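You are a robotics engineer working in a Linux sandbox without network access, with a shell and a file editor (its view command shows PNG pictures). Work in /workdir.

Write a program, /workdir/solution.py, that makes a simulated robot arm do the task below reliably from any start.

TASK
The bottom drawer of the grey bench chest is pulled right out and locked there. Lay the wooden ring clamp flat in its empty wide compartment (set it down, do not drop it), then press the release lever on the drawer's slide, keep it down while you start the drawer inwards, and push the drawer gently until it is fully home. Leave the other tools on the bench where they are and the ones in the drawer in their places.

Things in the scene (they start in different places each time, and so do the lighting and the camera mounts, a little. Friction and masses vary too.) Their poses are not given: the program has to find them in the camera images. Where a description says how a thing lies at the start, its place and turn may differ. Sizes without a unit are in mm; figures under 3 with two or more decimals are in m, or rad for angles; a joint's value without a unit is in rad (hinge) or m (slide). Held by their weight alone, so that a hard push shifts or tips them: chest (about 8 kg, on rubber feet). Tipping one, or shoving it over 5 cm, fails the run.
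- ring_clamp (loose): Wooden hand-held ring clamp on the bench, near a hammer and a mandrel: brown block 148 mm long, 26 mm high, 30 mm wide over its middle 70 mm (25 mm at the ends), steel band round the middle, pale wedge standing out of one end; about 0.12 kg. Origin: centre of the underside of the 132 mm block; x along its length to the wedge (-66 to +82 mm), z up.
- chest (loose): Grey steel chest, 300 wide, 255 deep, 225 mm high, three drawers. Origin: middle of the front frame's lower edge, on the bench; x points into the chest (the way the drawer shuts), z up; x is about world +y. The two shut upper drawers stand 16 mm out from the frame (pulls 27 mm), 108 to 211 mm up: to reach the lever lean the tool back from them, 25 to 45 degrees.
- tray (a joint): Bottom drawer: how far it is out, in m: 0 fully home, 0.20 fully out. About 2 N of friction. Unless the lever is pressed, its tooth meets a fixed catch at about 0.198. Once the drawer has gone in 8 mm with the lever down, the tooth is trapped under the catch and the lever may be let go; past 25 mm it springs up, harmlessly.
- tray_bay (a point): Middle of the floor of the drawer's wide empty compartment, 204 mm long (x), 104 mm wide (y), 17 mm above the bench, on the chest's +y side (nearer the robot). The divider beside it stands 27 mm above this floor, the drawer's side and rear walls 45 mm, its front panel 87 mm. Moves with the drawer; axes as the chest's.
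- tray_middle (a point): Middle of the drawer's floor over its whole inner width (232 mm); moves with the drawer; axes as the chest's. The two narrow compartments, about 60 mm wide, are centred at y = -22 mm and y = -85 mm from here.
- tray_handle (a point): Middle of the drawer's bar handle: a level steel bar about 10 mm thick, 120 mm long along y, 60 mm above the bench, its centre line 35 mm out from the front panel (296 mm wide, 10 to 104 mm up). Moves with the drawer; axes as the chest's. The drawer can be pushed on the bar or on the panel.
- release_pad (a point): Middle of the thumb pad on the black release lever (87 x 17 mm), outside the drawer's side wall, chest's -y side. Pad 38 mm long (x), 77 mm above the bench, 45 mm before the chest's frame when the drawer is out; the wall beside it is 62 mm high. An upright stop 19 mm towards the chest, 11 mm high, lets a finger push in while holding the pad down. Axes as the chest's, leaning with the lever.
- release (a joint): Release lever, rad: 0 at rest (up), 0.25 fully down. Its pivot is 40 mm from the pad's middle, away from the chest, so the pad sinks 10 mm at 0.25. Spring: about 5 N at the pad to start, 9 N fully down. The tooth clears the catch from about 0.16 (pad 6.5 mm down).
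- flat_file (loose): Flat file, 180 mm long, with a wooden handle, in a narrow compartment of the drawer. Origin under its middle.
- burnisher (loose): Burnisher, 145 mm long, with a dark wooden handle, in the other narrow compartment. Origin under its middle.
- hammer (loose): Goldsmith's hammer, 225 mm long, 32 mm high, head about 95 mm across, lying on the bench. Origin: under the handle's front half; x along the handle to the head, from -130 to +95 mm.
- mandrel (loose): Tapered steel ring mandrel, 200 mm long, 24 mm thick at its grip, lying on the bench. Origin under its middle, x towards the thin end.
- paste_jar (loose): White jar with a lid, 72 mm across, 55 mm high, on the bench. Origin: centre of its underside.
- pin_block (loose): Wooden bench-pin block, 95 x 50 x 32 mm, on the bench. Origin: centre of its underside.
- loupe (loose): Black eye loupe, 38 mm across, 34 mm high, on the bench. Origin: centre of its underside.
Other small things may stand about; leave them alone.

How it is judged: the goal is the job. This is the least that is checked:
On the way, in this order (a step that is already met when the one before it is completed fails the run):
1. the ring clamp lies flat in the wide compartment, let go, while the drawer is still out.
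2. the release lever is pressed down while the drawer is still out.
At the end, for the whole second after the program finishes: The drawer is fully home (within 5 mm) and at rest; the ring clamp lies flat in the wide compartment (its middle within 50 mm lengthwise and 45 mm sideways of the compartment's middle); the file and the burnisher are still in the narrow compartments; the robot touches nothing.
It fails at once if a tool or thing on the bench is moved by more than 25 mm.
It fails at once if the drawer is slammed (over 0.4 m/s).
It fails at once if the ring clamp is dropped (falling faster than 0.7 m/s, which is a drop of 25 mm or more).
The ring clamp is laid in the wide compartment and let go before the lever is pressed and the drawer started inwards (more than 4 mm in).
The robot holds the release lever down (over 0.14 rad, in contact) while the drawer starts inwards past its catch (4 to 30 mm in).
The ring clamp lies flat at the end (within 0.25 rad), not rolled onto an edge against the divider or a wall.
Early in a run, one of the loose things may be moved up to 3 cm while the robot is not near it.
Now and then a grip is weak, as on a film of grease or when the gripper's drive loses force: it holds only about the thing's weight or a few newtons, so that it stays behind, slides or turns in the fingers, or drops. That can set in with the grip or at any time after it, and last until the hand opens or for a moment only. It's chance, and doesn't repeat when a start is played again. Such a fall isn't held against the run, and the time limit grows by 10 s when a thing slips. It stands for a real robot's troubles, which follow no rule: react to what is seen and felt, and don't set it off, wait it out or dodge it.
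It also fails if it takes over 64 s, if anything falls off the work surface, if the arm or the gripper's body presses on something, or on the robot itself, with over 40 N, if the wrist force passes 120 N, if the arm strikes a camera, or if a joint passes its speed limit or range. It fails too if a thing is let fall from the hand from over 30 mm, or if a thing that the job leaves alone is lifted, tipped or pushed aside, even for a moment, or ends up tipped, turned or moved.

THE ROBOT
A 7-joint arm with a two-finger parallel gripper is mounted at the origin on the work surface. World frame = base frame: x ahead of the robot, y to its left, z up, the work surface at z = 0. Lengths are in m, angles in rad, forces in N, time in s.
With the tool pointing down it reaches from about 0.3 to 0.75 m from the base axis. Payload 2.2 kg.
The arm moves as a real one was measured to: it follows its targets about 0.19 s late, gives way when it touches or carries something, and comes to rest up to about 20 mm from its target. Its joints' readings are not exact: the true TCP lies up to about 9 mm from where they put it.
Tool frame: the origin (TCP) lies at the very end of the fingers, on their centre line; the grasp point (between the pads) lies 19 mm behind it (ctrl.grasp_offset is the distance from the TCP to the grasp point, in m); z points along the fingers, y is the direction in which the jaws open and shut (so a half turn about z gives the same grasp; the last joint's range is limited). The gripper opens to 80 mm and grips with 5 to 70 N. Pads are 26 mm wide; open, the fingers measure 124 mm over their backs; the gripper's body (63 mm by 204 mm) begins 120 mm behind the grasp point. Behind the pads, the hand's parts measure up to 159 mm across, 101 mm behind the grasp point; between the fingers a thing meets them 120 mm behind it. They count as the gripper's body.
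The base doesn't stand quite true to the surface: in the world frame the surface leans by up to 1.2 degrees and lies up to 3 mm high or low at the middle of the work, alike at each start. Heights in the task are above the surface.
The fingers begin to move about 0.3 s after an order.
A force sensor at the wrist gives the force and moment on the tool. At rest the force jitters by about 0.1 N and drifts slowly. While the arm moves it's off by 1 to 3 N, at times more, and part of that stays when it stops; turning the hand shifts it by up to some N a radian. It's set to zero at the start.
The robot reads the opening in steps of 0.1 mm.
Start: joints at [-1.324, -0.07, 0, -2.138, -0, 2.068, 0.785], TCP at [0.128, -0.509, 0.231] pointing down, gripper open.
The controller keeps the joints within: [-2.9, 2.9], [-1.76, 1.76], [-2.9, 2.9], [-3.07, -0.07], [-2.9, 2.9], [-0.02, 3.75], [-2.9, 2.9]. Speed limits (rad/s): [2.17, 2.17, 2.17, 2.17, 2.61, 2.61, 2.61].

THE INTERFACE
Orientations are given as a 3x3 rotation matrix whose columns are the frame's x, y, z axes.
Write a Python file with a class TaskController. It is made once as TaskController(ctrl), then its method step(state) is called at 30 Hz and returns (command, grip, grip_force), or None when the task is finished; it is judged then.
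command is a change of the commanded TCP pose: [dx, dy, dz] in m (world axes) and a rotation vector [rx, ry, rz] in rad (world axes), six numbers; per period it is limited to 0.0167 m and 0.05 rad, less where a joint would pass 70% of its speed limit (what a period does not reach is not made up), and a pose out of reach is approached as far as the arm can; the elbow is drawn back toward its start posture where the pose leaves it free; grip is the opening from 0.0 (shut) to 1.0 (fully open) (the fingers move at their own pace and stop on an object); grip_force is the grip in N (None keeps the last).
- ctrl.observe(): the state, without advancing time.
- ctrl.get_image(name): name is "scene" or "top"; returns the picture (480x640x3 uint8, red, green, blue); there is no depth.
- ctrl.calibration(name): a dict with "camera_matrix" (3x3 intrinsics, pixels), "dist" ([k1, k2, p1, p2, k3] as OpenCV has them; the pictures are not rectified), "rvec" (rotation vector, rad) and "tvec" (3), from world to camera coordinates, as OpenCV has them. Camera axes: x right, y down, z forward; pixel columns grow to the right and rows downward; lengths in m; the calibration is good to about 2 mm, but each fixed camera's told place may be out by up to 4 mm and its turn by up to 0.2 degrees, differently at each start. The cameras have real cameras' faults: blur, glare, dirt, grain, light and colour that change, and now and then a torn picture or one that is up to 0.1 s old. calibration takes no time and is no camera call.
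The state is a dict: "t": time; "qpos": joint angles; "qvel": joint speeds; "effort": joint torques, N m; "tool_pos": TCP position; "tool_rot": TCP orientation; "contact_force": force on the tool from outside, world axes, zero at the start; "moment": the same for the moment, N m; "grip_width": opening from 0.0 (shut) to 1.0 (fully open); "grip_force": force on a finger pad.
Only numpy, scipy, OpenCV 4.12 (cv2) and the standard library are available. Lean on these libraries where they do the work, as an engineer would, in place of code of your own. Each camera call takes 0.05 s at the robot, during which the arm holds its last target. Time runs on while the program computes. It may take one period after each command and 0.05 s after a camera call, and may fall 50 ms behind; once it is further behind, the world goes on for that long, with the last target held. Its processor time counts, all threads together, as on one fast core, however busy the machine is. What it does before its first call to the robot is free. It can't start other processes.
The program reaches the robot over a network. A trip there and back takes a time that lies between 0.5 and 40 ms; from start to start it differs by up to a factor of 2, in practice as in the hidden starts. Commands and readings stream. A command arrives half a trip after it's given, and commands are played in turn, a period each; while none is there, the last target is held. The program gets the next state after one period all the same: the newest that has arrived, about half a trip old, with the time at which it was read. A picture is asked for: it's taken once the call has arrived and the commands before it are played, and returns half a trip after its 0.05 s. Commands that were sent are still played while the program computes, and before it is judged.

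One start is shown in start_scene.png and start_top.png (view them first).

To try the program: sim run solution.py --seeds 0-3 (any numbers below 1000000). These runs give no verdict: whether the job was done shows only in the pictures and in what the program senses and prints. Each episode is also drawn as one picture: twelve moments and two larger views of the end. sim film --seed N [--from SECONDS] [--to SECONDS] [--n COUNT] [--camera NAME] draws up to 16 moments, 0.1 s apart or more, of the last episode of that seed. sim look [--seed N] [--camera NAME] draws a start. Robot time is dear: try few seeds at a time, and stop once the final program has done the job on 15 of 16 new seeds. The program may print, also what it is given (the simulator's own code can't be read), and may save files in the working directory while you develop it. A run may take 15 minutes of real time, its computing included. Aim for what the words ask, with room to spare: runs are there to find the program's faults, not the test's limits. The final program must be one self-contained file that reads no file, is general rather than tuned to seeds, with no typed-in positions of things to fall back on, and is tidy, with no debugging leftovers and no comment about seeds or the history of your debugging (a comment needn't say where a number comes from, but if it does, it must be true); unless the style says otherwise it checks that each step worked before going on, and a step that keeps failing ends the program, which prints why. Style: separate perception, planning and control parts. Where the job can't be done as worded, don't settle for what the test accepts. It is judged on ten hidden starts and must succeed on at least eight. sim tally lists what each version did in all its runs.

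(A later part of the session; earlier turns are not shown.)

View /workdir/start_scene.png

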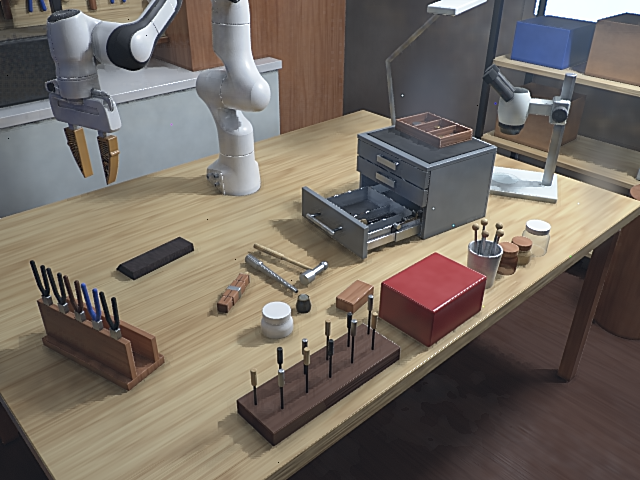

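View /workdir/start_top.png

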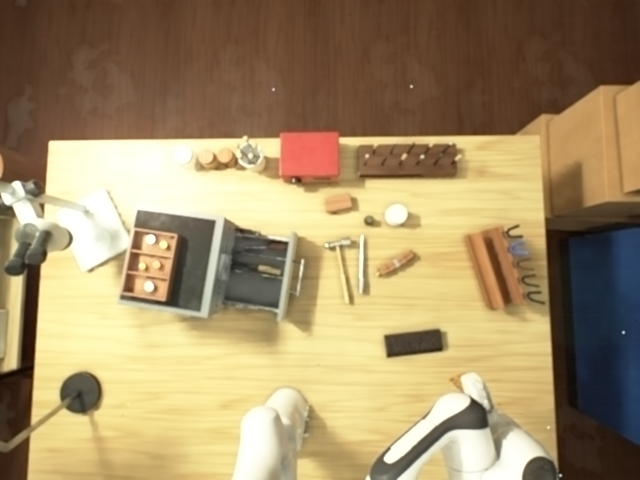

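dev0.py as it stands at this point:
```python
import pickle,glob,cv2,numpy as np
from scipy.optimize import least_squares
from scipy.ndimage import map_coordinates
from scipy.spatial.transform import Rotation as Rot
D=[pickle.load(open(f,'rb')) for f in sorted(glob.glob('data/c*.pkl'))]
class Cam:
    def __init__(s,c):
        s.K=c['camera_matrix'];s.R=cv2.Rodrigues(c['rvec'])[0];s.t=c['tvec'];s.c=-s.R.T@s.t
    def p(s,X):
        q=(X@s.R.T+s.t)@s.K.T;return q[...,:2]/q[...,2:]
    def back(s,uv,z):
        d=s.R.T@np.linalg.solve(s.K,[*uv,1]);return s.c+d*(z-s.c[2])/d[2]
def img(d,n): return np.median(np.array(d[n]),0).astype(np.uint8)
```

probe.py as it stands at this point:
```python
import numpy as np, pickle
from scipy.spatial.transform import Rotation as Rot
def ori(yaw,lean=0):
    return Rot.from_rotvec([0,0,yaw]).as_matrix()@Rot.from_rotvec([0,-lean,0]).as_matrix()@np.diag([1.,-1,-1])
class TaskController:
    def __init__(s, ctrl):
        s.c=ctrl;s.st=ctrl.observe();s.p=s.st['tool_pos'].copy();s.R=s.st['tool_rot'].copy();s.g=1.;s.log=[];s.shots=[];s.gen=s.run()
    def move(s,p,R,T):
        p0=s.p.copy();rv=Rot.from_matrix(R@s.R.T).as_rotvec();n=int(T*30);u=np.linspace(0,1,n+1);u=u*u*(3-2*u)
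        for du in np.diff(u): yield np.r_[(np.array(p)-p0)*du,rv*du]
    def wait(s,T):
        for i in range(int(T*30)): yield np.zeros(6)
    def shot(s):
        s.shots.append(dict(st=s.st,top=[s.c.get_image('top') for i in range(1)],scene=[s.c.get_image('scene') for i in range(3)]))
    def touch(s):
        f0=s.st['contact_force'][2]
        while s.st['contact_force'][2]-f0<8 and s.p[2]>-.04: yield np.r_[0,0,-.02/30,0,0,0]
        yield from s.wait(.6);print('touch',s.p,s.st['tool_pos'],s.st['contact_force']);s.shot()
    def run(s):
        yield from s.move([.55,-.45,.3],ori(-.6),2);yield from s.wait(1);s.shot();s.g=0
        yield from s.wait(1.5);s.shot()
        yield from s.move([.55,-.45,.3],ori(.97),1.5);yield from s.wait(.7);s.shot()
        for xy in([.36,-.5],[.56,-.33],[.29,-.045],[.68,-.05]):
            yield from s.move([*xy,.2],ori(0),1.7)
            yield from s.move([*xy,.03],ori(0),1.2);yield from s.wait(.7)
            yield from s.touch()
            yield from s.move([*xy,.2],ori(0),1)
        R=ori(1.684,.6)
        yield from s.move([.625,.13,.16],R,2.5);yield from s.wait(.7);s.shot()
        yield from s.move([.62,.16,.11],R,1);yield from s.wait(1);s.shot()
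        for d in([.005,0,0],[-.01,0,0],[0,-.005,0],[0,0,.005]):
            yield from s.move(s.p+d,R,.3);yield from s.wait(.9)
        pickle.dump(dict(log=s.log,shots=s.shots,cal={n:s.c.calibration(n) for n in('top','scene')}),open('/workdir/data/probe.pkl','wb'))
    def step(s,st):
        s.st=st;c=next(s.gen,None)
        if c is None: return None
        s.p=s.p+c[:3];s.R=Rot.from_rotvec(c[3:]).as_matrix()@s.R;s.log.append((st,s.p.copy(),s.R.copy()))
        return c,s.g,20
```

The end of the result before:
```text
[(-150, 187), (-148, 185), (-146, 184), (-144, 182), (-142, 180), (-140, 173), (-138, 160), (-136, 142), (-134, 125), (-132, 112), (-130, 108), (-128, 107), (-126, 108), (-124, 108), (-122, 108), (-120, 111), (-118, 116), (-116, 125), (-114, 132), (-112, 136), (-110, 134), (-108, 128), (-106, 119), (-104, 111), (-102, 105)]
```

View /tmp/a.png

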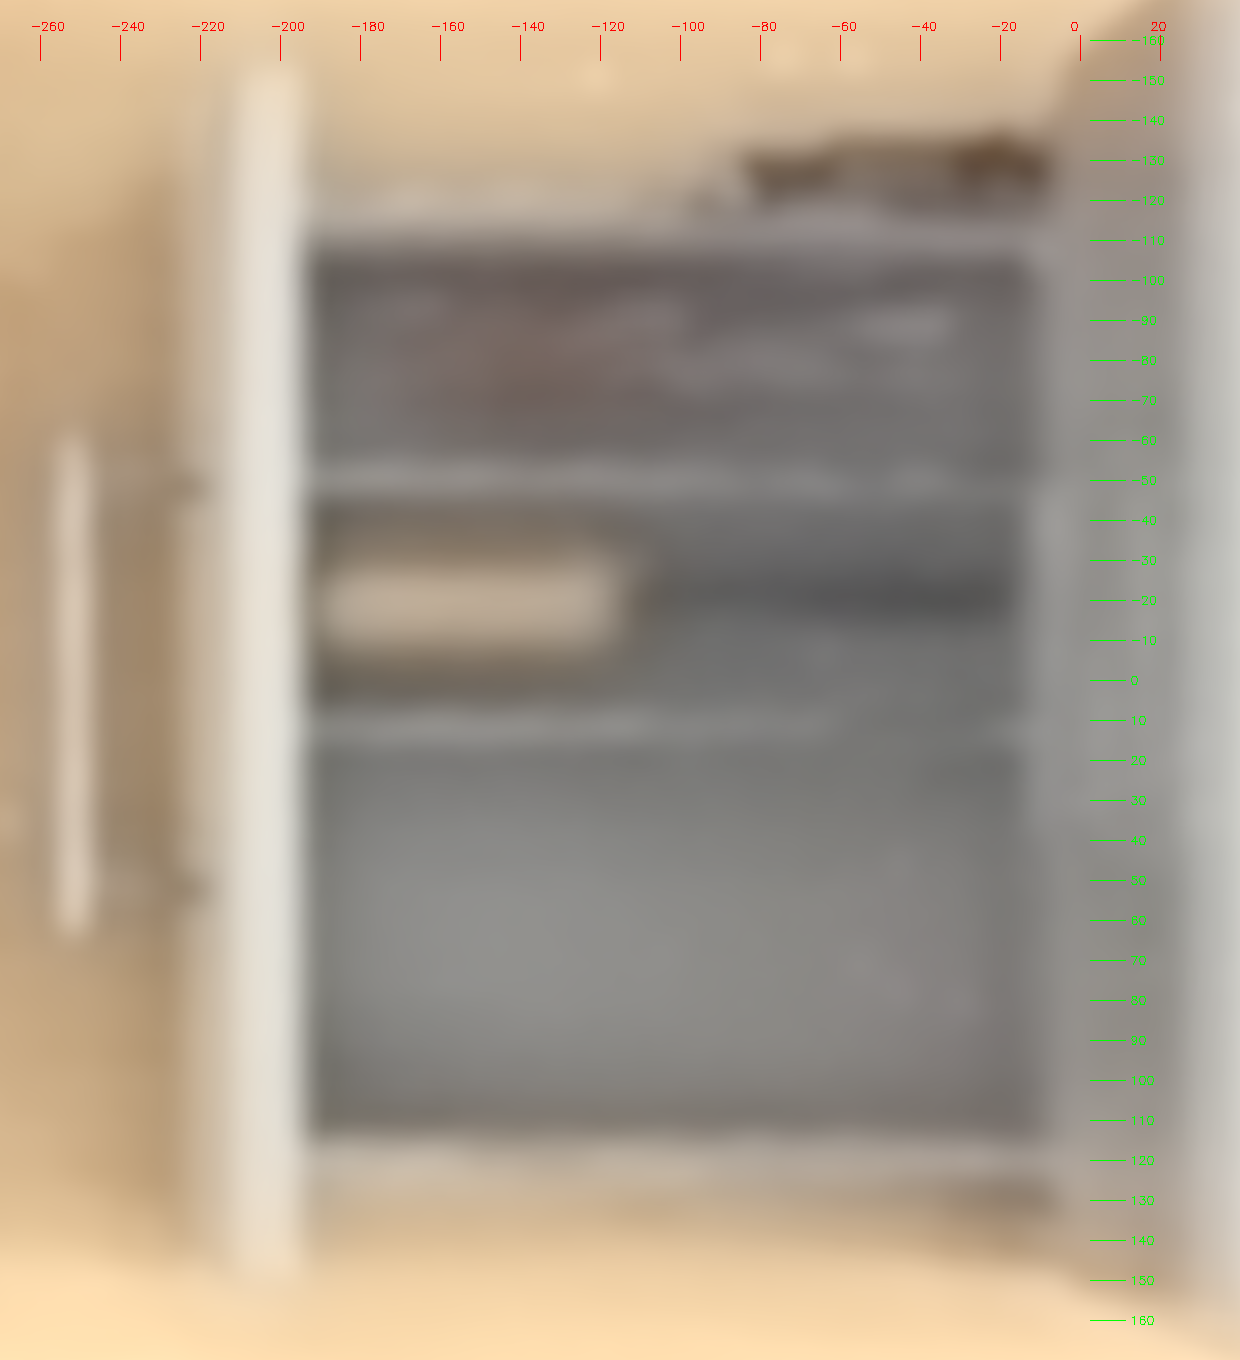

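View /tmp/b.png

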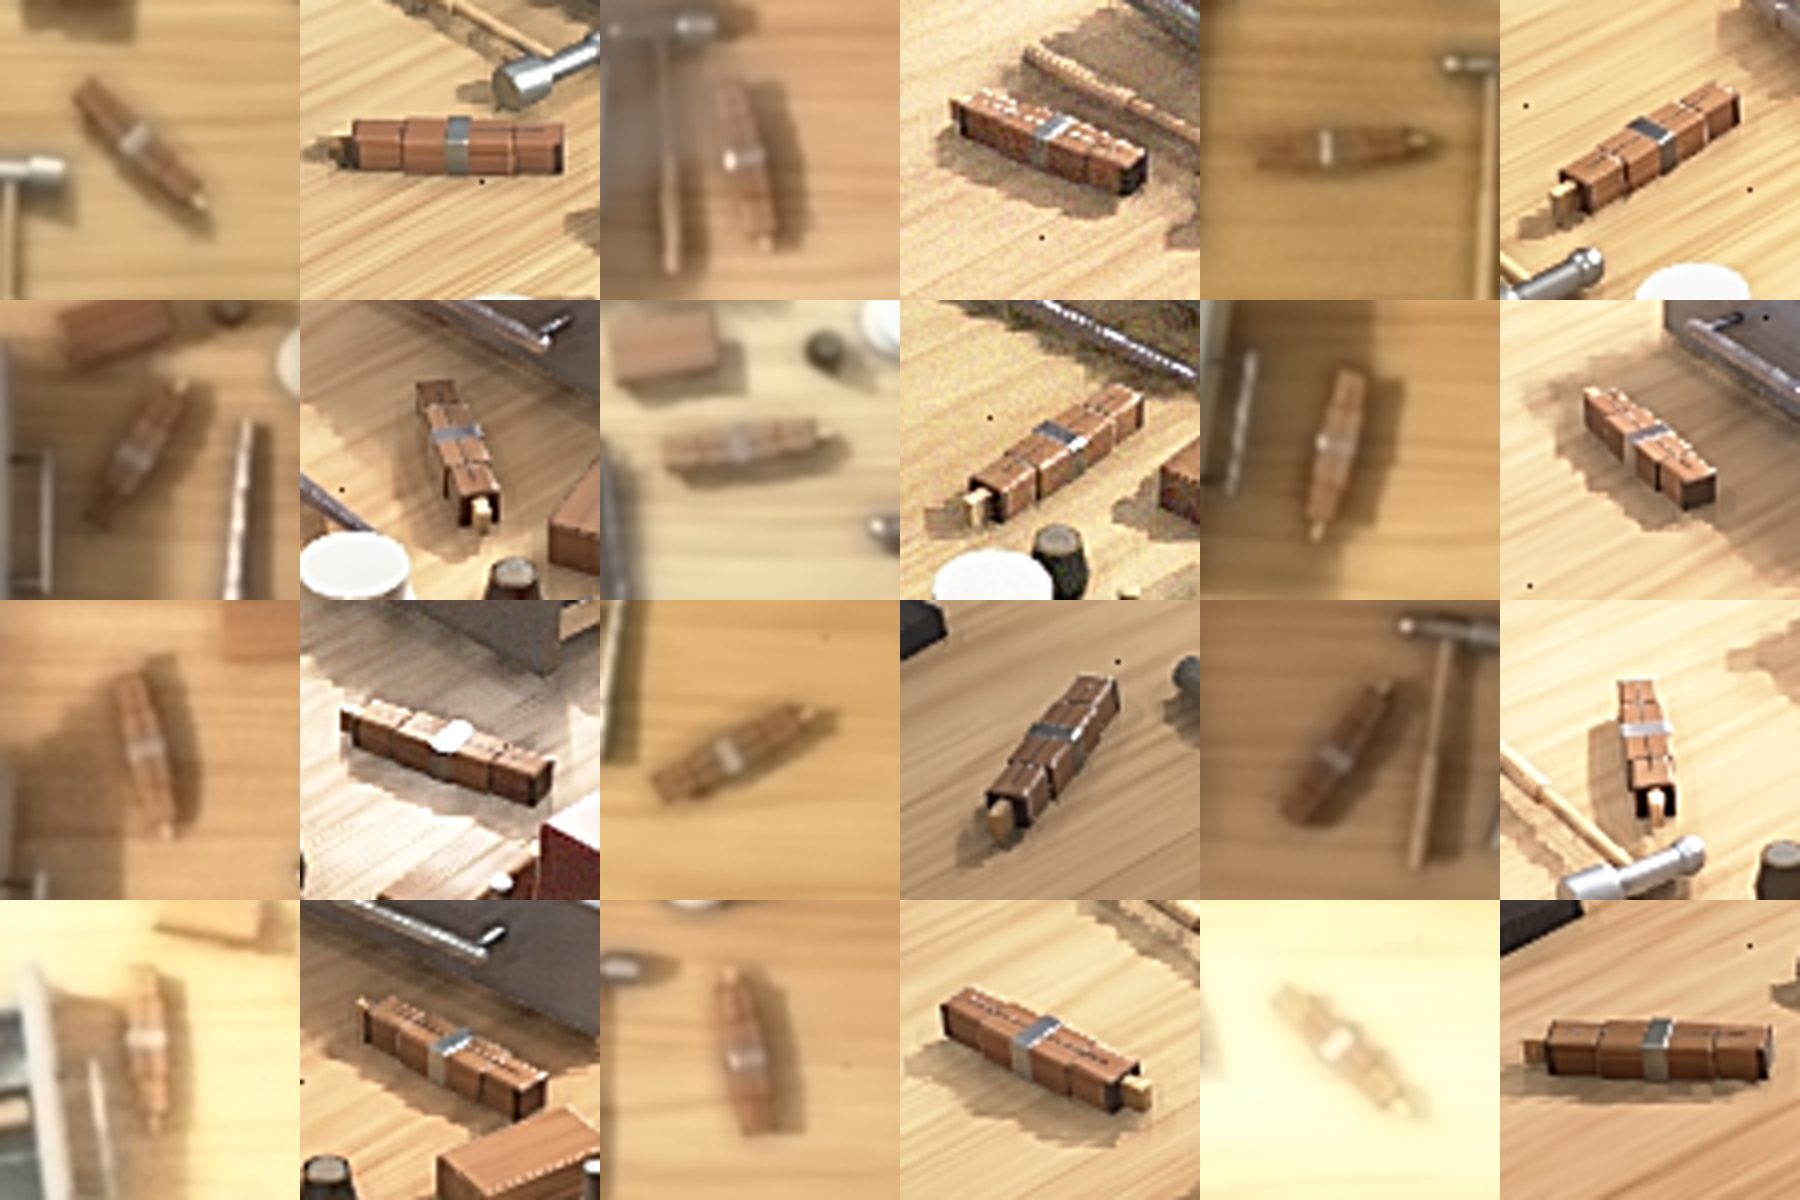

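```bash
cd /workdir; cat > part1.py <<'E'
"""Lay the ring clamp in the chest's open drawer, release the slide lock and shut the drawer.

Perception  fits 3D models of the chest, the clamp and the fingers to the camera pictures.
Planning    turns the poses that were found into tool poses.
Control     moves the arm, with a trim for its sag and friction and with force guards.
Task        strings the steps together, checks each one and repeats those that failed.
"""
from collections import deque
from functools import cached_property
from typing import NamedTuple

import cv2
import numpy as np
from scipy.optimize import least_squares
from scipy.spatial.transform import Rotation

MM = 1e-3
DT = 1 / 30
UP = np.array([0.0, 0.0, 1.0])

# Chest, in its own frame, with the drawer right out.
TRAVEL = 200 * MM
PANEL_FRONT, PANEL_BACK, PANEL_TOP, PANEL_HALF = -216 * MM, -200 * MM, 104 * MM, 148 * MM
UPPER_FRONT = -16 * MM
HANDLE = np.array([-251, 0, 60]) * MM
HANDLE_HALF = 60 * MM
BAY = np.array([-98, 64, 17]) * MM
BAY_HALF = np.array([102, 52]) * MM
PAD = np.array([-45, -127.5, 77]) * MM

# Clamp and hand.
CLAMP_HALF, CLAMP_WEDGE, CLAMP_WIDTH, CLAMP_HEIGHT = 66 * MM, 82 * MM, 30 * MM, 26 * MM
MAX_OPENING = 80 * MM
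FINGER_HALF = 12.5 * MM
FINGER_RISE = np.array([0, 20, 42, 75, 120]) * MM     # distance from the tip ...
FINGER_THICK = np.array([2, 13, 23, 34, 40]) * MM     # ... and a finger's thickness there


def turn(x=0.0, y=0.0, z=0.0):
    return Rotation.from_rotvec([x, y, z]).as_matrix()


def unit(v):
    return v / np.linalg.norm(v, axis=-1, keepdims=True)


def grid(xs, ys, zs=(0.0,)):
    return np.stack(np.meshgrid(xs, ys, zs), -1).reshape(-1, 3)


def span(half, step):
    n = round(half / step)
    return np.arange(-n, n + 1) * step


class Pose(NamedTuple):
    pos: np.ndarray
    rot: np.ndarray

    def to_world(self, points):
        return np.asarray(points) @ self.rot.T + self.pos

    def to_local(self, points):
        return (np.asarray(points) - self.pos) @ self.rot

    def shifted(self, offset):
        return Pose(self.pos + offset, self.rot)

    @property
    def yaw(self):
        return np.arctan2(self.rot[1, 0], self.rot[0, 0])


class StepFailed(Exception):
    """A step of the task didn't work; the message says why."""


# ============================================================================ perception

class Camera:
    """Pinhole camera; `shift` (pixels) takes up the error in its told pose."""

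    def __init__(self, calibration):
        self.matrix = np.asarray(calibration["camera_matrix"], float)
        self.dist = np.asarray(calibration["dist"], float)
        rot = cv2.Rodrigues(np.asarray(calibration["rvec"], float))[0]
        tvec = np.ravel(calibration["tvec"])
        self.centre = -rot.T @ tvec
        self.projection = self.matrix @ np.c_[rot, tvec]
        self.shift = np.zeros(2)

    def project(self, points):
        q = points.reshape(-1, 3) @ self.projection[:, :3].T + self.projection[:, 3]
        return (q[:, :2] / q[:, 2:] + self.shift).reshape(*points.shape[:-1], 2)


class Picture:
    """The median of three frames of one camera, and the feature maps made from it."""
    BINS = 12

    def __init__(self, camera, frames):
        a, b, c = frames
        image = np.maximum(np.minimum(a, b), np.minimum(np.maximum(a, b), c))
        self.camera = camera
        self.image = cv2.undistort(image, camera.matrix, camera.dist).astype(np.float32)
        self.log = cv2.log(self.image + 20)

    @staticmethod
    def _gradients(image, blur):
        smooth = cv2.GaussianBlur(image, (0, 0), blur)
        return cv2.Sobel(smooth, -1, 1, 0, scale=1 / 8), cv2.Sobel(smooth, -1, 0, 1, scale=1 / 8)

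    @cached_property
    def gradients(self):
        return self._gradients(self.image, 0.7)

    @cached_property
    def edge_maps(self):
        """Strength (0 to 1) of the edges that run in each of BINS directions."""
        gx, gy = self._gradients(self.log, 1.0)
        xx, xy, yy = (cv2.transform(m, np.ones((1, 3))) for m in (gx * gx, gx * gy, gy * gy))
        angles = np.arange(self.BINS, dtype=np.float32) * np.float32(np.pi / self.BINS)
        along = [np.sqrt(np.abs(xx * c * c + xy * (2 * c * s) + yy * s * s))
                 for c, s in zip(np.cos(angles), np.sin(angles))]
        maps = []
        for k in range(self.BINS):
            excess = np.maximum(along[k - self.BINS // 2] - 2 * along[k], 0)
            maps.append(cv2.GaussianBlur(excess / (excess + 0.06), (0, 0), 1.2))
        return np.array(maps)

    @cached_property
    def redness(self):
        return cv2.GaussianBlur(self.log[..., 0] - self.log[..., 1], (0, 0), 1.0)

    @cached_property
    def brightness(self):
        return self.log[..., 1].copy()

    def sample(self, feature, points):
        """Values of a feature map at an (n, m, 3) array of world points."""
        uv = self.camera.project(points).astype(np.float32)
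        return cv2.remap(feature, uv, None, cv2.INTER_LINEAR, borderMode=cv2.BORDER_REPLICATE)

    def edge_score(self, edges, offsets):
        """Mean edge strength under world edge samples, for each of a set of offsets."""
        ends = self.camera.project(edges + offsets.mean(0))
        du, dv = (ends[:, 1] - ends[:, 0]).T
        bins = np.round(np.arctan2(dv, du) * self.BINS / np.pi).astype(int) % self.BINS
        uv = np.round(self.camera.project(offsets[:, None] + edges[:, 0])).astype(int)
        rows, cols = self.image.shape[:2]
        return self.edge_maps[bins, uv[..., 1].clip(0, rows - 1), uv[..., 0].clip(0, cols - 1)].mean(1)

    def match_edges(self, ends, reach):
        """For edge samples in pixels: the picture's edge point near each, its normal and weight."""
        tangent = unit(ends[:, 1] - ends[:, 0])
        normal = tangent[:, ::-1] * [-1, 1]
        steps = span(reach, 0.25)
        line = ends[:, :1] + steps[:, None] * normal[:, None]
        slope = 0
        for side in (-1.5, 0, 1.5):
            uv = (line + side * tangent[:, None]).astype(np.float32)
            for gradient, part in zip(self.gradients, normal.T):
                slope = slope + cv2.remap(gradient, uv, None, cv2.INTER_CUBIC) * part[:, None, None]
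        slope = np.linalg.norm(slope, axis=2) / 3
        inner = slope[:, 1:-1]
        peaks = np.pad(inner * (inner > slope[:, :-2]) * (inner >= slope[:, 2:]), ((0, 0), (1, 1)))
        rows, best = np.arange(len(ends)), (peaks * np.exp(-(steps / reach) ** 2)).argmax(1)
        return line[rows, best], normal, peaks[rows, best] / (peaks[rows, best] + 8)


def edge_samples(segments, step):
    """Points along segments, each paired with a second point that gives the edge's direction."""
    samples = []
    for a, b in np.asarray(segments, float):
        n = max(1, round(np.linalg.norm(b - a) / step))
        points = a + (np.arange(n)[:, None] + 1) / (n + 1) * (b - a)
        samples.append(np.stack([points, points + MM * unit(b - a)], 1))
    return np.concatenate(samples)


def fit_edges(pictures, pixels, start, prior, sigma, reaches=(3, 2, 1.5), noise=1.2):
    """Robust fit of parameters x such that pixels(x), edge samples per picture, lie on edges.

    Returns x and, per picture, the share of the samples that ended on an edge."""
    def misses(x):
        return [((ends[:, 0] - point) * normal).sum(1)
                for ends, (point, normal, _) in zip(pixels(x), matches)]

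    def residuals(z):
        x = prior + z * sigma
        return np.r_[np.concatenate(misses(x)) * weights / noise, z]

    prior, sigma, x = (np.asarray(v, float) for v in (prior, sigma, start))
    for reach in reaches:
        matches = [p.match_edges(ends, reach) for p, ends in zip(pictures, pixels(x))]
        strength = np.concatenate([m[2] for m in matches])
        for _ in range(2):
            weights = strength / np.sqrt(1 + (np.concatenate(misses(x)) / (0.4 * reach)) ** 2)
            x = prior + sigma * least_squares(residuals, (x - prior) / sigma, max_nfev=3).x
    return x, [np.mean((np.abs(miss) < 0.9) & (m[2] > 0.35)) for miss, m in zip(misses(x), matches)]


def seen_from_above(picture, point):
    return unit(picture.camera.centre - point)[2] > 0.8


# ---- chest

def chest_edges(from_above, step):
    """Samples on the lid, its mat, the drawer fronts and the side wall."""
    lines = [((-16, -150, 225), (-16, 150, 225)), ((-16, -150, 225), (253, -150, 225)),
             ((8.5, -136, 225), (8.5, 136, 225)), ((8.5, -136, 225), (243, -136, 225)),
             ((8.5, 136, 225), (90, 136, 225))]
    if from_above:
        lines += [((-16, 150, 225), (253, 150, 225)), ((253, -150, 225), (253, 150, 225))]
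    else:
        lines += [((-16, 147, 108), (-16, 147, 211)), ((-16, -147, 108), (-16, 147, 108)),
                  ((255, -150, 0), (255, -150, 211)), ((0, -150, 0), (255, -150, 0)),
                  ((0, -150, 0), (0, -150, 100))]
    return np.concatenate([edge_samples(np.array(lines) * MM, step), panel_edges(from_above, step)])


def panel_edges(from_above, step):
    front, back, half, top, low = PANEL_FRONT, PANEL_BACK, PANEL_HALF, PANEL_TOP, 10 * MM
    lines = [((x, -half, top), (x, half, top)) for x in (front, back)]
    if from_above:
        lines += [((front, y, top), (back, y, top)) for y in (-half, half)]
    else:
        lines += [((x, y, low), (x, y, top)) for x, y in ((front, half), (front, -half), (back, -half))]
        lines += [((front, -half, low), (front, half, low))]
    return edge_samples(lines, step)


def search_chest(pictures, places, rotations):
    """The place and rotation at which the chest's edges agree best with the pictures."""
    models = [chest_edges(seen_from_above(p, places.mean(0)), 60 * MM) for p in pictures]
    scores = np.array([sum(p.edge_score(m @ rot.T, places) for p, m in zip(pictures, models))
                       for rot in rotations])
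    i, j = np.unravel_index(scores.argmax(), scores.shape)
    return Pose(places[j], rotations[i])


def find_chest(pictures):
    """Find the chest in both cameras, and shift the cameras so that they agree on it."""
    places = grid(np.arange(0.36, 0.70, 0.008), np.arange(0.04, 0.40, 0.008))
    rough = search_chest(pictures, places, [turn(z=np.pi / 2 + a) for a in span(0.4, 0.05)])
    models = [chest_edges(seen_from_above(p, rough.pos), 12 * MM) for p in pictures]

    def pose(x):
        return Pose(rough.pos + x[:3], turn(*x[3:6]) @ rough.rot)

    def pixels(x):
        return [p.camera.project(pose(x).to_world(m)) + shift
                for p, m, shift in zip(pictures, models, x[6:].reshape(-1, 2))]

    sigma = [0.05, 0.05, 0.002, 0.01, 0.01, 0.2]
    for p in pictures:
        sigma += 2 * [p.camera.matrix[0, 0] * 0.003]
    zero = np.zeros(len(sigma))
    x, support = fit_edges(pictures, pixels, zero, zero, sigma, (6, 4, 3, 2, 1.5))
    if max(support) < 0.6 or min(support) < 0.3:
        return None
    for p, shift in zip(pictures, x[6:].reshape(-1, 2)):
        p.camera.shift = p.camera.shift + shift
    return pose(x)


def track_chest(picture, chest):
    """The chest's pose in a new side view; the old pose if too little of it shows."""
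    rough = search_chest([picture], chest.pos + grid(span(0.036, 0.004), span(0.036, 0.004)),
                         [turn(z=a) @ chest.rot for a in span(0.12, 0.03)])
    model = chest_edges(False, 12 * MM)

    def pose(x):
        return Pose(rough.pos + [x[0], x[1], 0], turn(z=x[2]) @ rough.rot)

    x, (support,) = fit_edges([picture], lambda x: [picture.camera.project(pose(x).to_world(model))],
                              np.zeros(3), np.zeros(3), [0.02, 0.02, 0.1])
    return pose(x) if support > 0.45 else chest


def drawer_inset(picture, chest, low, high):
    """How far the drawer has gone in, sought between low and high; None if it isn't seen."""
    model, inward = chest.to_world(panel_edges(False, 8 * MM)), chest.rot[:, 0]
    insets = np.arange(low, high, MM)
    rough = insets[picture.edge_score(model, insets[:, None] * inward).argmax()]
    x, (support,) = fit_edges([picture], lambda x: [picture.camera.project(model + x[0] * inward)],
                              [rough], [rough], [0.01], (2, 1.5))
    return x[0] if support > 0.4 else None


# ---- clamp (its pose is that of the middle of its block)

def clamp_edges(pose, camera):
    """Samples on those edges of the clamp that face the camera."""
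    eye = np.sign(pose.to_local(camera.centre))
    top, lines = CLAMP_HEIGHT / 2, []
    for x0, x1, half in np.array([(-66, -35, 12.5), (-35, 35, 15), (35, 66, 12.5)]) * MM:
        near = eye[1] * half
        lines += [((x0, y, z), (x1, y, z)) for y, z in ((-near, top), (near, -top))]
    end, near = eye[0] * CLAMP_HALF, eye[1] * 12.5 * MM
    lines += [((x, -near, z), (x, near, z)) for x, z in ((-end, top), (end, top), (end, -top))]
    lines += [((x, y, -top), (x, y, top)) for x, y in ((-end, near), (end, near), (end, -near))]
    lines += [((x, -near, top), (x, near, top)) for x in (-7 * MM, 7 * MM)]
    return edge_samples(lines, 7 * MM)


def clamp_colour_score(picture, places, rot):
    """How far the picture shows a red-brown bar with a grey band, for each place."""
    eye = np.sign((picture.camera.centre - places.mean(0)) @ rot)
    low = -13 if not seen_from_above(picture, places.mean(0)) else 5

    def mean_redness(xs, ys, zs):
        offsets = grid(xs, ys, zs) * MM @ rot.T
        return picture.sample(picture.redness, places[:, None] + offsets).mean(1)

    wood = np.array([mean_redness([x - 7, x + 7], [-5, 5], [5]) for x in (-52, -24, 24, 52)])
    around = np.array([mean_redness(side * np.array([20, 40, 60]), [y * eye[1]], [z])
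                       for side in (-1, 1) for y, z in ((25, low), (-25, 13))]
                      + [mean_redness([x * eye[0]], [-8, 8], [z]) for x, z in ((80, low), (-80, 13))])
    band = mean_redness([0], [-6, 0, 6], [10])
    contrast = (wood.mean(0) + wood.min(0) - around.mean(0) - around.max(0)) / 2
    return np.minimum(contrast, 0.2) + 0.5 * np.minimum(wood.min(0) - band, 0.2)


def clamp_score(pictures, places, rot):
    middle = Pose(places.mean(0), rot)
    return np.mean([clamp_colour_score(p, places, rot)
                    + 0.4 * p.edge_score(clamp_edges(middle, p.camera) @ rot.T, places)
                    for p in pictures], 0)


def search_clamp(pictures, places, rotations):
    scores = np.array([clamp_score(pictures, places, rot) for rot in rotations])
    i, j = np.unravel_index(scores.argmax(), scores.shape)
    return Pose(places[j], rotations[i])


def refine_clamp(pictures, rough, sigma):
    """Fit place, pitch and yaw; sigma is how far each may be off. Returns pose and score."""
    models = [clamp_edges(rough, p.camera) for p in pictures]

    def pose(x):
        return Pose(rough.to_world(x[:3]), rough.rot @ turn(0, *x[3:]))

    def pixels(x):
        return [p.camera.project(pose(x).to_world(m)) for p, m in zip(pictures, models)]

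    found = pose(fit_edges(pictures, pixels, np.zeros(5), np.zeros(5), sigma, (2, 1.5), 0.8)[0])
    return found, clamp_score(pictures, found.pos[None], found.rot)[0]


def wedge_evidence(pictures, clamp):
    """Positive if the pale wedge is seen at the clamp's +x end, negative if at the other."""
    evidence = 0.0
    for p in pictures:
        for end in (-1, 1):
            wedge = grid(end * np.array([72, 75, 78]), [0], [6])
            sides = [wedge + [0, y, 0] for y in (-10, 10)]
            values = p.sample(p.brightness, clamp.to_world(np.array([wedge, *sides]) * MM)).mean(1)
            evidence += end * (values[0] - values[1:].mean())
    return evidence


def find_clamp(pictures, places):
    """Search the given places for the clamp lying at any turn. Returns pose and score."""
    salience = 0
    for p in pictures:
        blob = cv2.GaussianBlur(p.redness, (0, 0), 3) - cv2.blur(p.redness, (41, 41))
        salience = salience + np.minimum(p.sample(blob, places[None])[0], 0.08)
    places = places[np.argsort(-salience)[:2000]]
    yaws = np.arange(0, np.pi, np.pi / 18)
    scores = np.array([sum(clamp_colour_score(p, places, turn(z=a)) for p in pictures) for a in yaws])
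    found = []
    for _ in range(3):
        i, j = np.unravel_index(scores.argmax(), scores.shape)
        scores[:, np.linalg.norm(places - places[j], axis=1) < 0.03] = -np.inf
        nearby = places[j] + grid(span(0.009, 0.003), span(0.009, 0.003))
        rough = search_clamp(pictures, nearby, [turn(z=yaws[i] + a) for a in span(0.14, 0.07)])
        found.append(refine_clamp(pictures, rough, [0.01, 0.01, 0.002, 0.01, 0.1]))
    return max(found, key=lambda f: f[1])


def track_clamp(picture, clamp, reach):
    """Find the clamp again, within reach of where it lay. Returns pose and score."""
    nearby = clamp.pos + grid(span(reach, 0.003), span(reach, 0.003))
    rough = search_clamp([picture], nearby, [turn(z=a) @ clamp.rot for a in span(0.3, 0.06)])
    return refine_clamp([picture], rough, [0.01, 0.01, 0.0002, 0.005, 0.1])


# ---- fingers

def finger_edges(tool, opening, camera):
    """Samples on the outline of the fingers' front halves, in the tool frame."""
    eye, lines = tool.to_local(camera.centre), []
    for side in (-1, 1):
        back = np.c_[side * (opening / 2 + FINGER_THICK[:-1]), -FINGER_RISE[:-1]]
        faces = [(a, b, side) for a, b in zip(back, back[1:])]
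        if opening > 25 * MM:
            faces.append(((side * opening / 2, 0), (side * opening / 2, -FINGER_RISE[-2]), -side))
        for a, b, outward in faces:
            normal = outward * np.array([a[1] - b[1], b[0] - a[0]])
            x = FINGER_HALF * np.sign(eye[0]) * (-1 if normal @ (eye[1:] - a) > 0 else 1)
            lines.append(((x, *a), (x, *b)))
        if abs(unit(eye)[0]) < 0.6:
            lines.append(((-FINGER_HALF, *back[0]), (FINGER_HALF, *back[0])))
    return edge_samples(lines, 5 * MM)


def find_fingers(picture, tool, opening):
    """Offset, across the line of sight, of the fingers from where `tool` puts them.

    Returns the two directions (2x3) and the offset along each, or None if they aren't seen."""
    model = tool.to_world(finger_edges(tool, opening, picture.camera))
    sight = unit(tool.pos - picture.camera.centre)
    right = unit(np.cross(sight, UP))
    axes = np.array([right, np.cross(right, sight)])
    offsets = grid(span(0.02, 0.001), span(0.02, 0.001))[:, :2]
    rough = offsets[picture.edge_score(model, offsets @ axes).argmax()]
    x, (support,) = fit_edges([picture], lambda x: [picture.camera.project(model + x @ axes)],
                              rough, rough, [0.01, 0.01], (2, 1.5))
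    return (axes, x) if support > 0.5 else None

E
cat > t1.py <<'E'
import pickle,glob,time,sys
from part1 import *
np.set_printoptions(suppress=True,precision=3,linewidth=170)
cv2.setNumThreads(1)
out=[]
def draw(p,pts,centre,half=37,k=4):
    u=p.camera.project(centre).round().astype(int);im=np.pad(p.image[...,::-1].astype(np.uint8),((half,half),(half,half),(0,0)))
    z=cv2.resize(im[u[1]:u[1]+2*half,u[0]:u[0]+2*half],None,fx=k,fy=k,interpolation=cv2.INTER_CUBIC)
    for v in (p.camera.project(pts)-u+half+.5)*k-.5: cv2.circle(z,tuple(v.round().astype(int).tolist()),1,(255,0,0),-1)
    return z
if __name__=='__main__':
  for f in sorted(glob.glob('data/c*.pkl')):
    d=pickle.load(open(f,'rb'));t=time.process_time()
    P=[Picture(Camera(d['cal'][n]),d[n]) for n in('top','scene')]
    ch=find_chest(P);t1=time.process_time()
    cl,sc=find_clamp(P,grid(np.arange(.28,.78,.005),np.arange(-.55,.15,.005),[.013]));t2=time.process_time()
    c2=track_chest(P[1],ch);t3=time.process_time();l2,s2=track_clamp(P[1],cl,.036);t4=time.process_time()
    w=[wedge_evidence([p],c) for p,c in zip(P,(cl,l2))]
    print(ch.pos,Rotation.from_matrix(ch.rot@turn(z=-ch.yaw)).as_rotvec()[:2],P[0].camera.shift,P[1].camera.shift,(c2.pos-ch.pos)*1e3,'%.1f'%(drawer_inset(P[1],ch,-.01,.21)*1e3),'| t',np.diff([t,t1,t2,t3,t4]))
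    print('    clamp',cl.pos,ch.to_local(cl.pos),'%.2f sc %.2f %.2f'%(cl.yaw,sc,s2),(l2.pos-cl.pos)*1e3,'%.3f'%(l2.yaw-cl.yaw),np.array(w))
    out.append(np.hstack([draw(p,cl.to_world(np.r_[clamp_edges(cl,p.camera)[:,0],[[.09*np.sign(sum(w)),0,0]]]),cl.pos) for p in P]))
  cv2.imwrite('/tmp/a.png',np.vstack([np.hstack(out[i:i+3]) for i in range(0,12,3)]))
  d=pickle.load(open('data/probe.pkl','rb'));out=[]
  for s in d['shots']:
    p=Picture(Camera(d['cal']['scene']),s['scene']);T=Pose(s['st']['tool_pos'],s['st']['tool_rot']);o=s['st']['grip_width']*.08
    r=find_fingers(p,T,o);print(r and r[1]*1e3)
    if r: T=T.shifted(r[1]@r[0])
    out.append(draw(p,T.to_world(finger_edges(T,o,p.camera)[:,0]),T.to_world([0,0,-.04]),50,5))
  cv2.imwrite('/tmp/b.png',np.vstack([np.hstack(out[i:i+3]) for i in range(0,9,3)]))
E
OMP_NUM_THREADS=1 OPENBLAS_NUM_THREADS=1 python3 t1.py
```

View /tmp/a.png

View /tmp/b.png

```text
[ 0.487  0.204 -0.001] [ 0.011 -0.006] [-0.374  0.119] [-0.066  1.331] [-0.084  0.177  0.   ] 0.3 | t [1.206 0.834 0.082 0.183]
    clamp [0.731 0.059 0.013] [-0.172 -0.226  0.014] 1.58 sc 0.10 0.22 [ 0.091 -0.001 -0.002] -0.002 [ 0.001 -0.025]
[ 0.509  0.205 -0.001] [ 0.005 -0.002] [ 0.075 -0.69 ] [-0.714 -2.68 ] [0.038 0.027 0.   ] 0.1 | t [0.996 0.832 0.086 0.193]
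    clamp [ 0.483 -0.172  0.013] [-0.378  0.009  0.015] 0.18 sc 0.21 0.35 [-0.426  1.764  0.001] 0.004 [-0.162 -0.755]
[ 0.577  0.183 -0.002] [ 0.005 -0.004] [ 0.262 -0.95 ] [-0.574 -1.127] [-0.269  0.193  0.   ] 0.4 | t [0.914 0.828 0.089 0.185]
    clamp [ 0.495 -0.268  0.013] [-0.457  0.026  0.017] 1.75 sc 0.21 0.35 [-6.113 -0.916 -0.005] -0.066 [-0.148 -0.342]
[ 0.517  0.146 -0.002] [ 0.001 -0.002] [ 0.39  -0.695] [-0.428  0.598] [0.004 0.02  0.   ] 0.8 | t [0.922 0.839 0.082 0.187]
    clamp [ 0.515 -0.288  0.013] [-0.434  0.01   0.015] -0.06 sc 0.18 0.22 [-4.23  -2.439  0.002] 0.077 [-0.069 -0.579]
[ 0.526  0.174 -0.002] [ 0.002 -0.001] [ 0.343 -0.49 ] [-0.759 -0.012] [-0.145  0.016  0.   ] 0.4 | t [0.928 0.823 0.065 0.188]
    clamp [0.725 0.053 0.012] [-0.107 -0.207  0.014] 1.56 sc 0.11 0.22 [ 2.643 -2.431 -0.001] -0.047 [0.008 0.304]
[ 0.506  0.273 -0.002] [ 0.004 -0.003] [ 0.167 -0.537] [-0.165 -1.841] [-0.056  0.175  0.   ] 0.5 | t [0.918 0.572 0.061 0.126]
    clamp [ 0.46  -0.063  0.013] [-0.339  0.004  0.017] 3.05 sc 0.19 0.24 [ 1.739  7.588 -0.   ] -0.120 [0.041 0.814]
[ 0.456  0.27  -0.003] [ 0.005 -0.007] [ 0.002 -0.092] [ 0.476 -0.18 ] [-0.299  0.118  0.   ] 0.2 | t [0.653 0.695 0.064 0.133]
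    clamp [ 0.622 -0.076  0.014] [-0.339 -0.18   0.018] 0.38 sc 0.27 0.36 [-1.059  4.912 -0.002] -0.067 [0.088 1.265]
[ 0.527  0.269 -0.003] [ 0.002 -0.002] [0.078 0.263] [ 1.272 -1.534] [-0.096  0.116  0.   ] 0.3 | t [0.811 0.761 0.075 0.172]
    clamp [ 0.437 -0.167  0.011] [-0.442  0.053  0.016] 2.82 sc 0.14 0.11 [10.563 -5.513 -0.004] -0.033 [ 0.036 -0.029]
[ 0.516  0.261 -0.002] [ 0.004 -0.001] [ 0.265 -0.156] [0.707 2.102] [-0.069  0.108  0.   ] 0.8 | t [0.83  0.677 0.062 0.126]
    clamp [ 0.471 -0.214  0.009] [-0.47   0.079  0.014] 2.56 sc 0.23 0.23 [ 0.62  -0.469  0.006] 0.003 [-0.283 -2.062]
[ 0.482  0.166 -0.001] [ 0.004 -0.003] [ 0.299 -0.858] [-1.014 -0.99 ] [-0.232  0.103  0.   ] 0.3 | t [0.729 0.567 0.076 0.162]
    clamp [ 0.594 -0.131  0.014] [-0.308 -0.078  0.016] 0.21 sc 0.18 0.28 [ 0.785  7.751 -0.002] -0.145 [ 0.043 -0.407]
[ 0.509  0.231 -0.002] [ 0.005 -0.005] [ 0.495 -0.359] [ 0.958 -0.27 ] [0.029 0.193 0.   ] 0.6 | t [0.831 0.75  0.076 0.173]
    clamp [ 0.512 -0.412  0.011] [-0.639 -0.072  0.017] 0.09 sc 0.27 0.40 [ 4.016  0.793 -0.001] 0.110 [-0.09   0.229]
[ 0.521  0.21  -0.002] [ 0.005 -0.001] [-0.101 -0.126] [-0.064  0.472] [-0.047  0.032  0.   ] 0.2 | t [0.878 0.807 0.085 0.163]
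    clamp [ 0.428 -0.394  0.012] [-0.591  0.156  0.016] 0.80 sc 0.30 0.44 [ 0.583 -0.587 -0.001] 0.006 [-0.021  0.201]
[6.828 3.985]
[7.525 4.432]
[6.147 4.339]
[5.929 6.849]
[4.401 8.699]
[-0.792 11.001]
[ 1.022 14.99 ]
[ 2.26  10.068]
[0.815 7.437]
```

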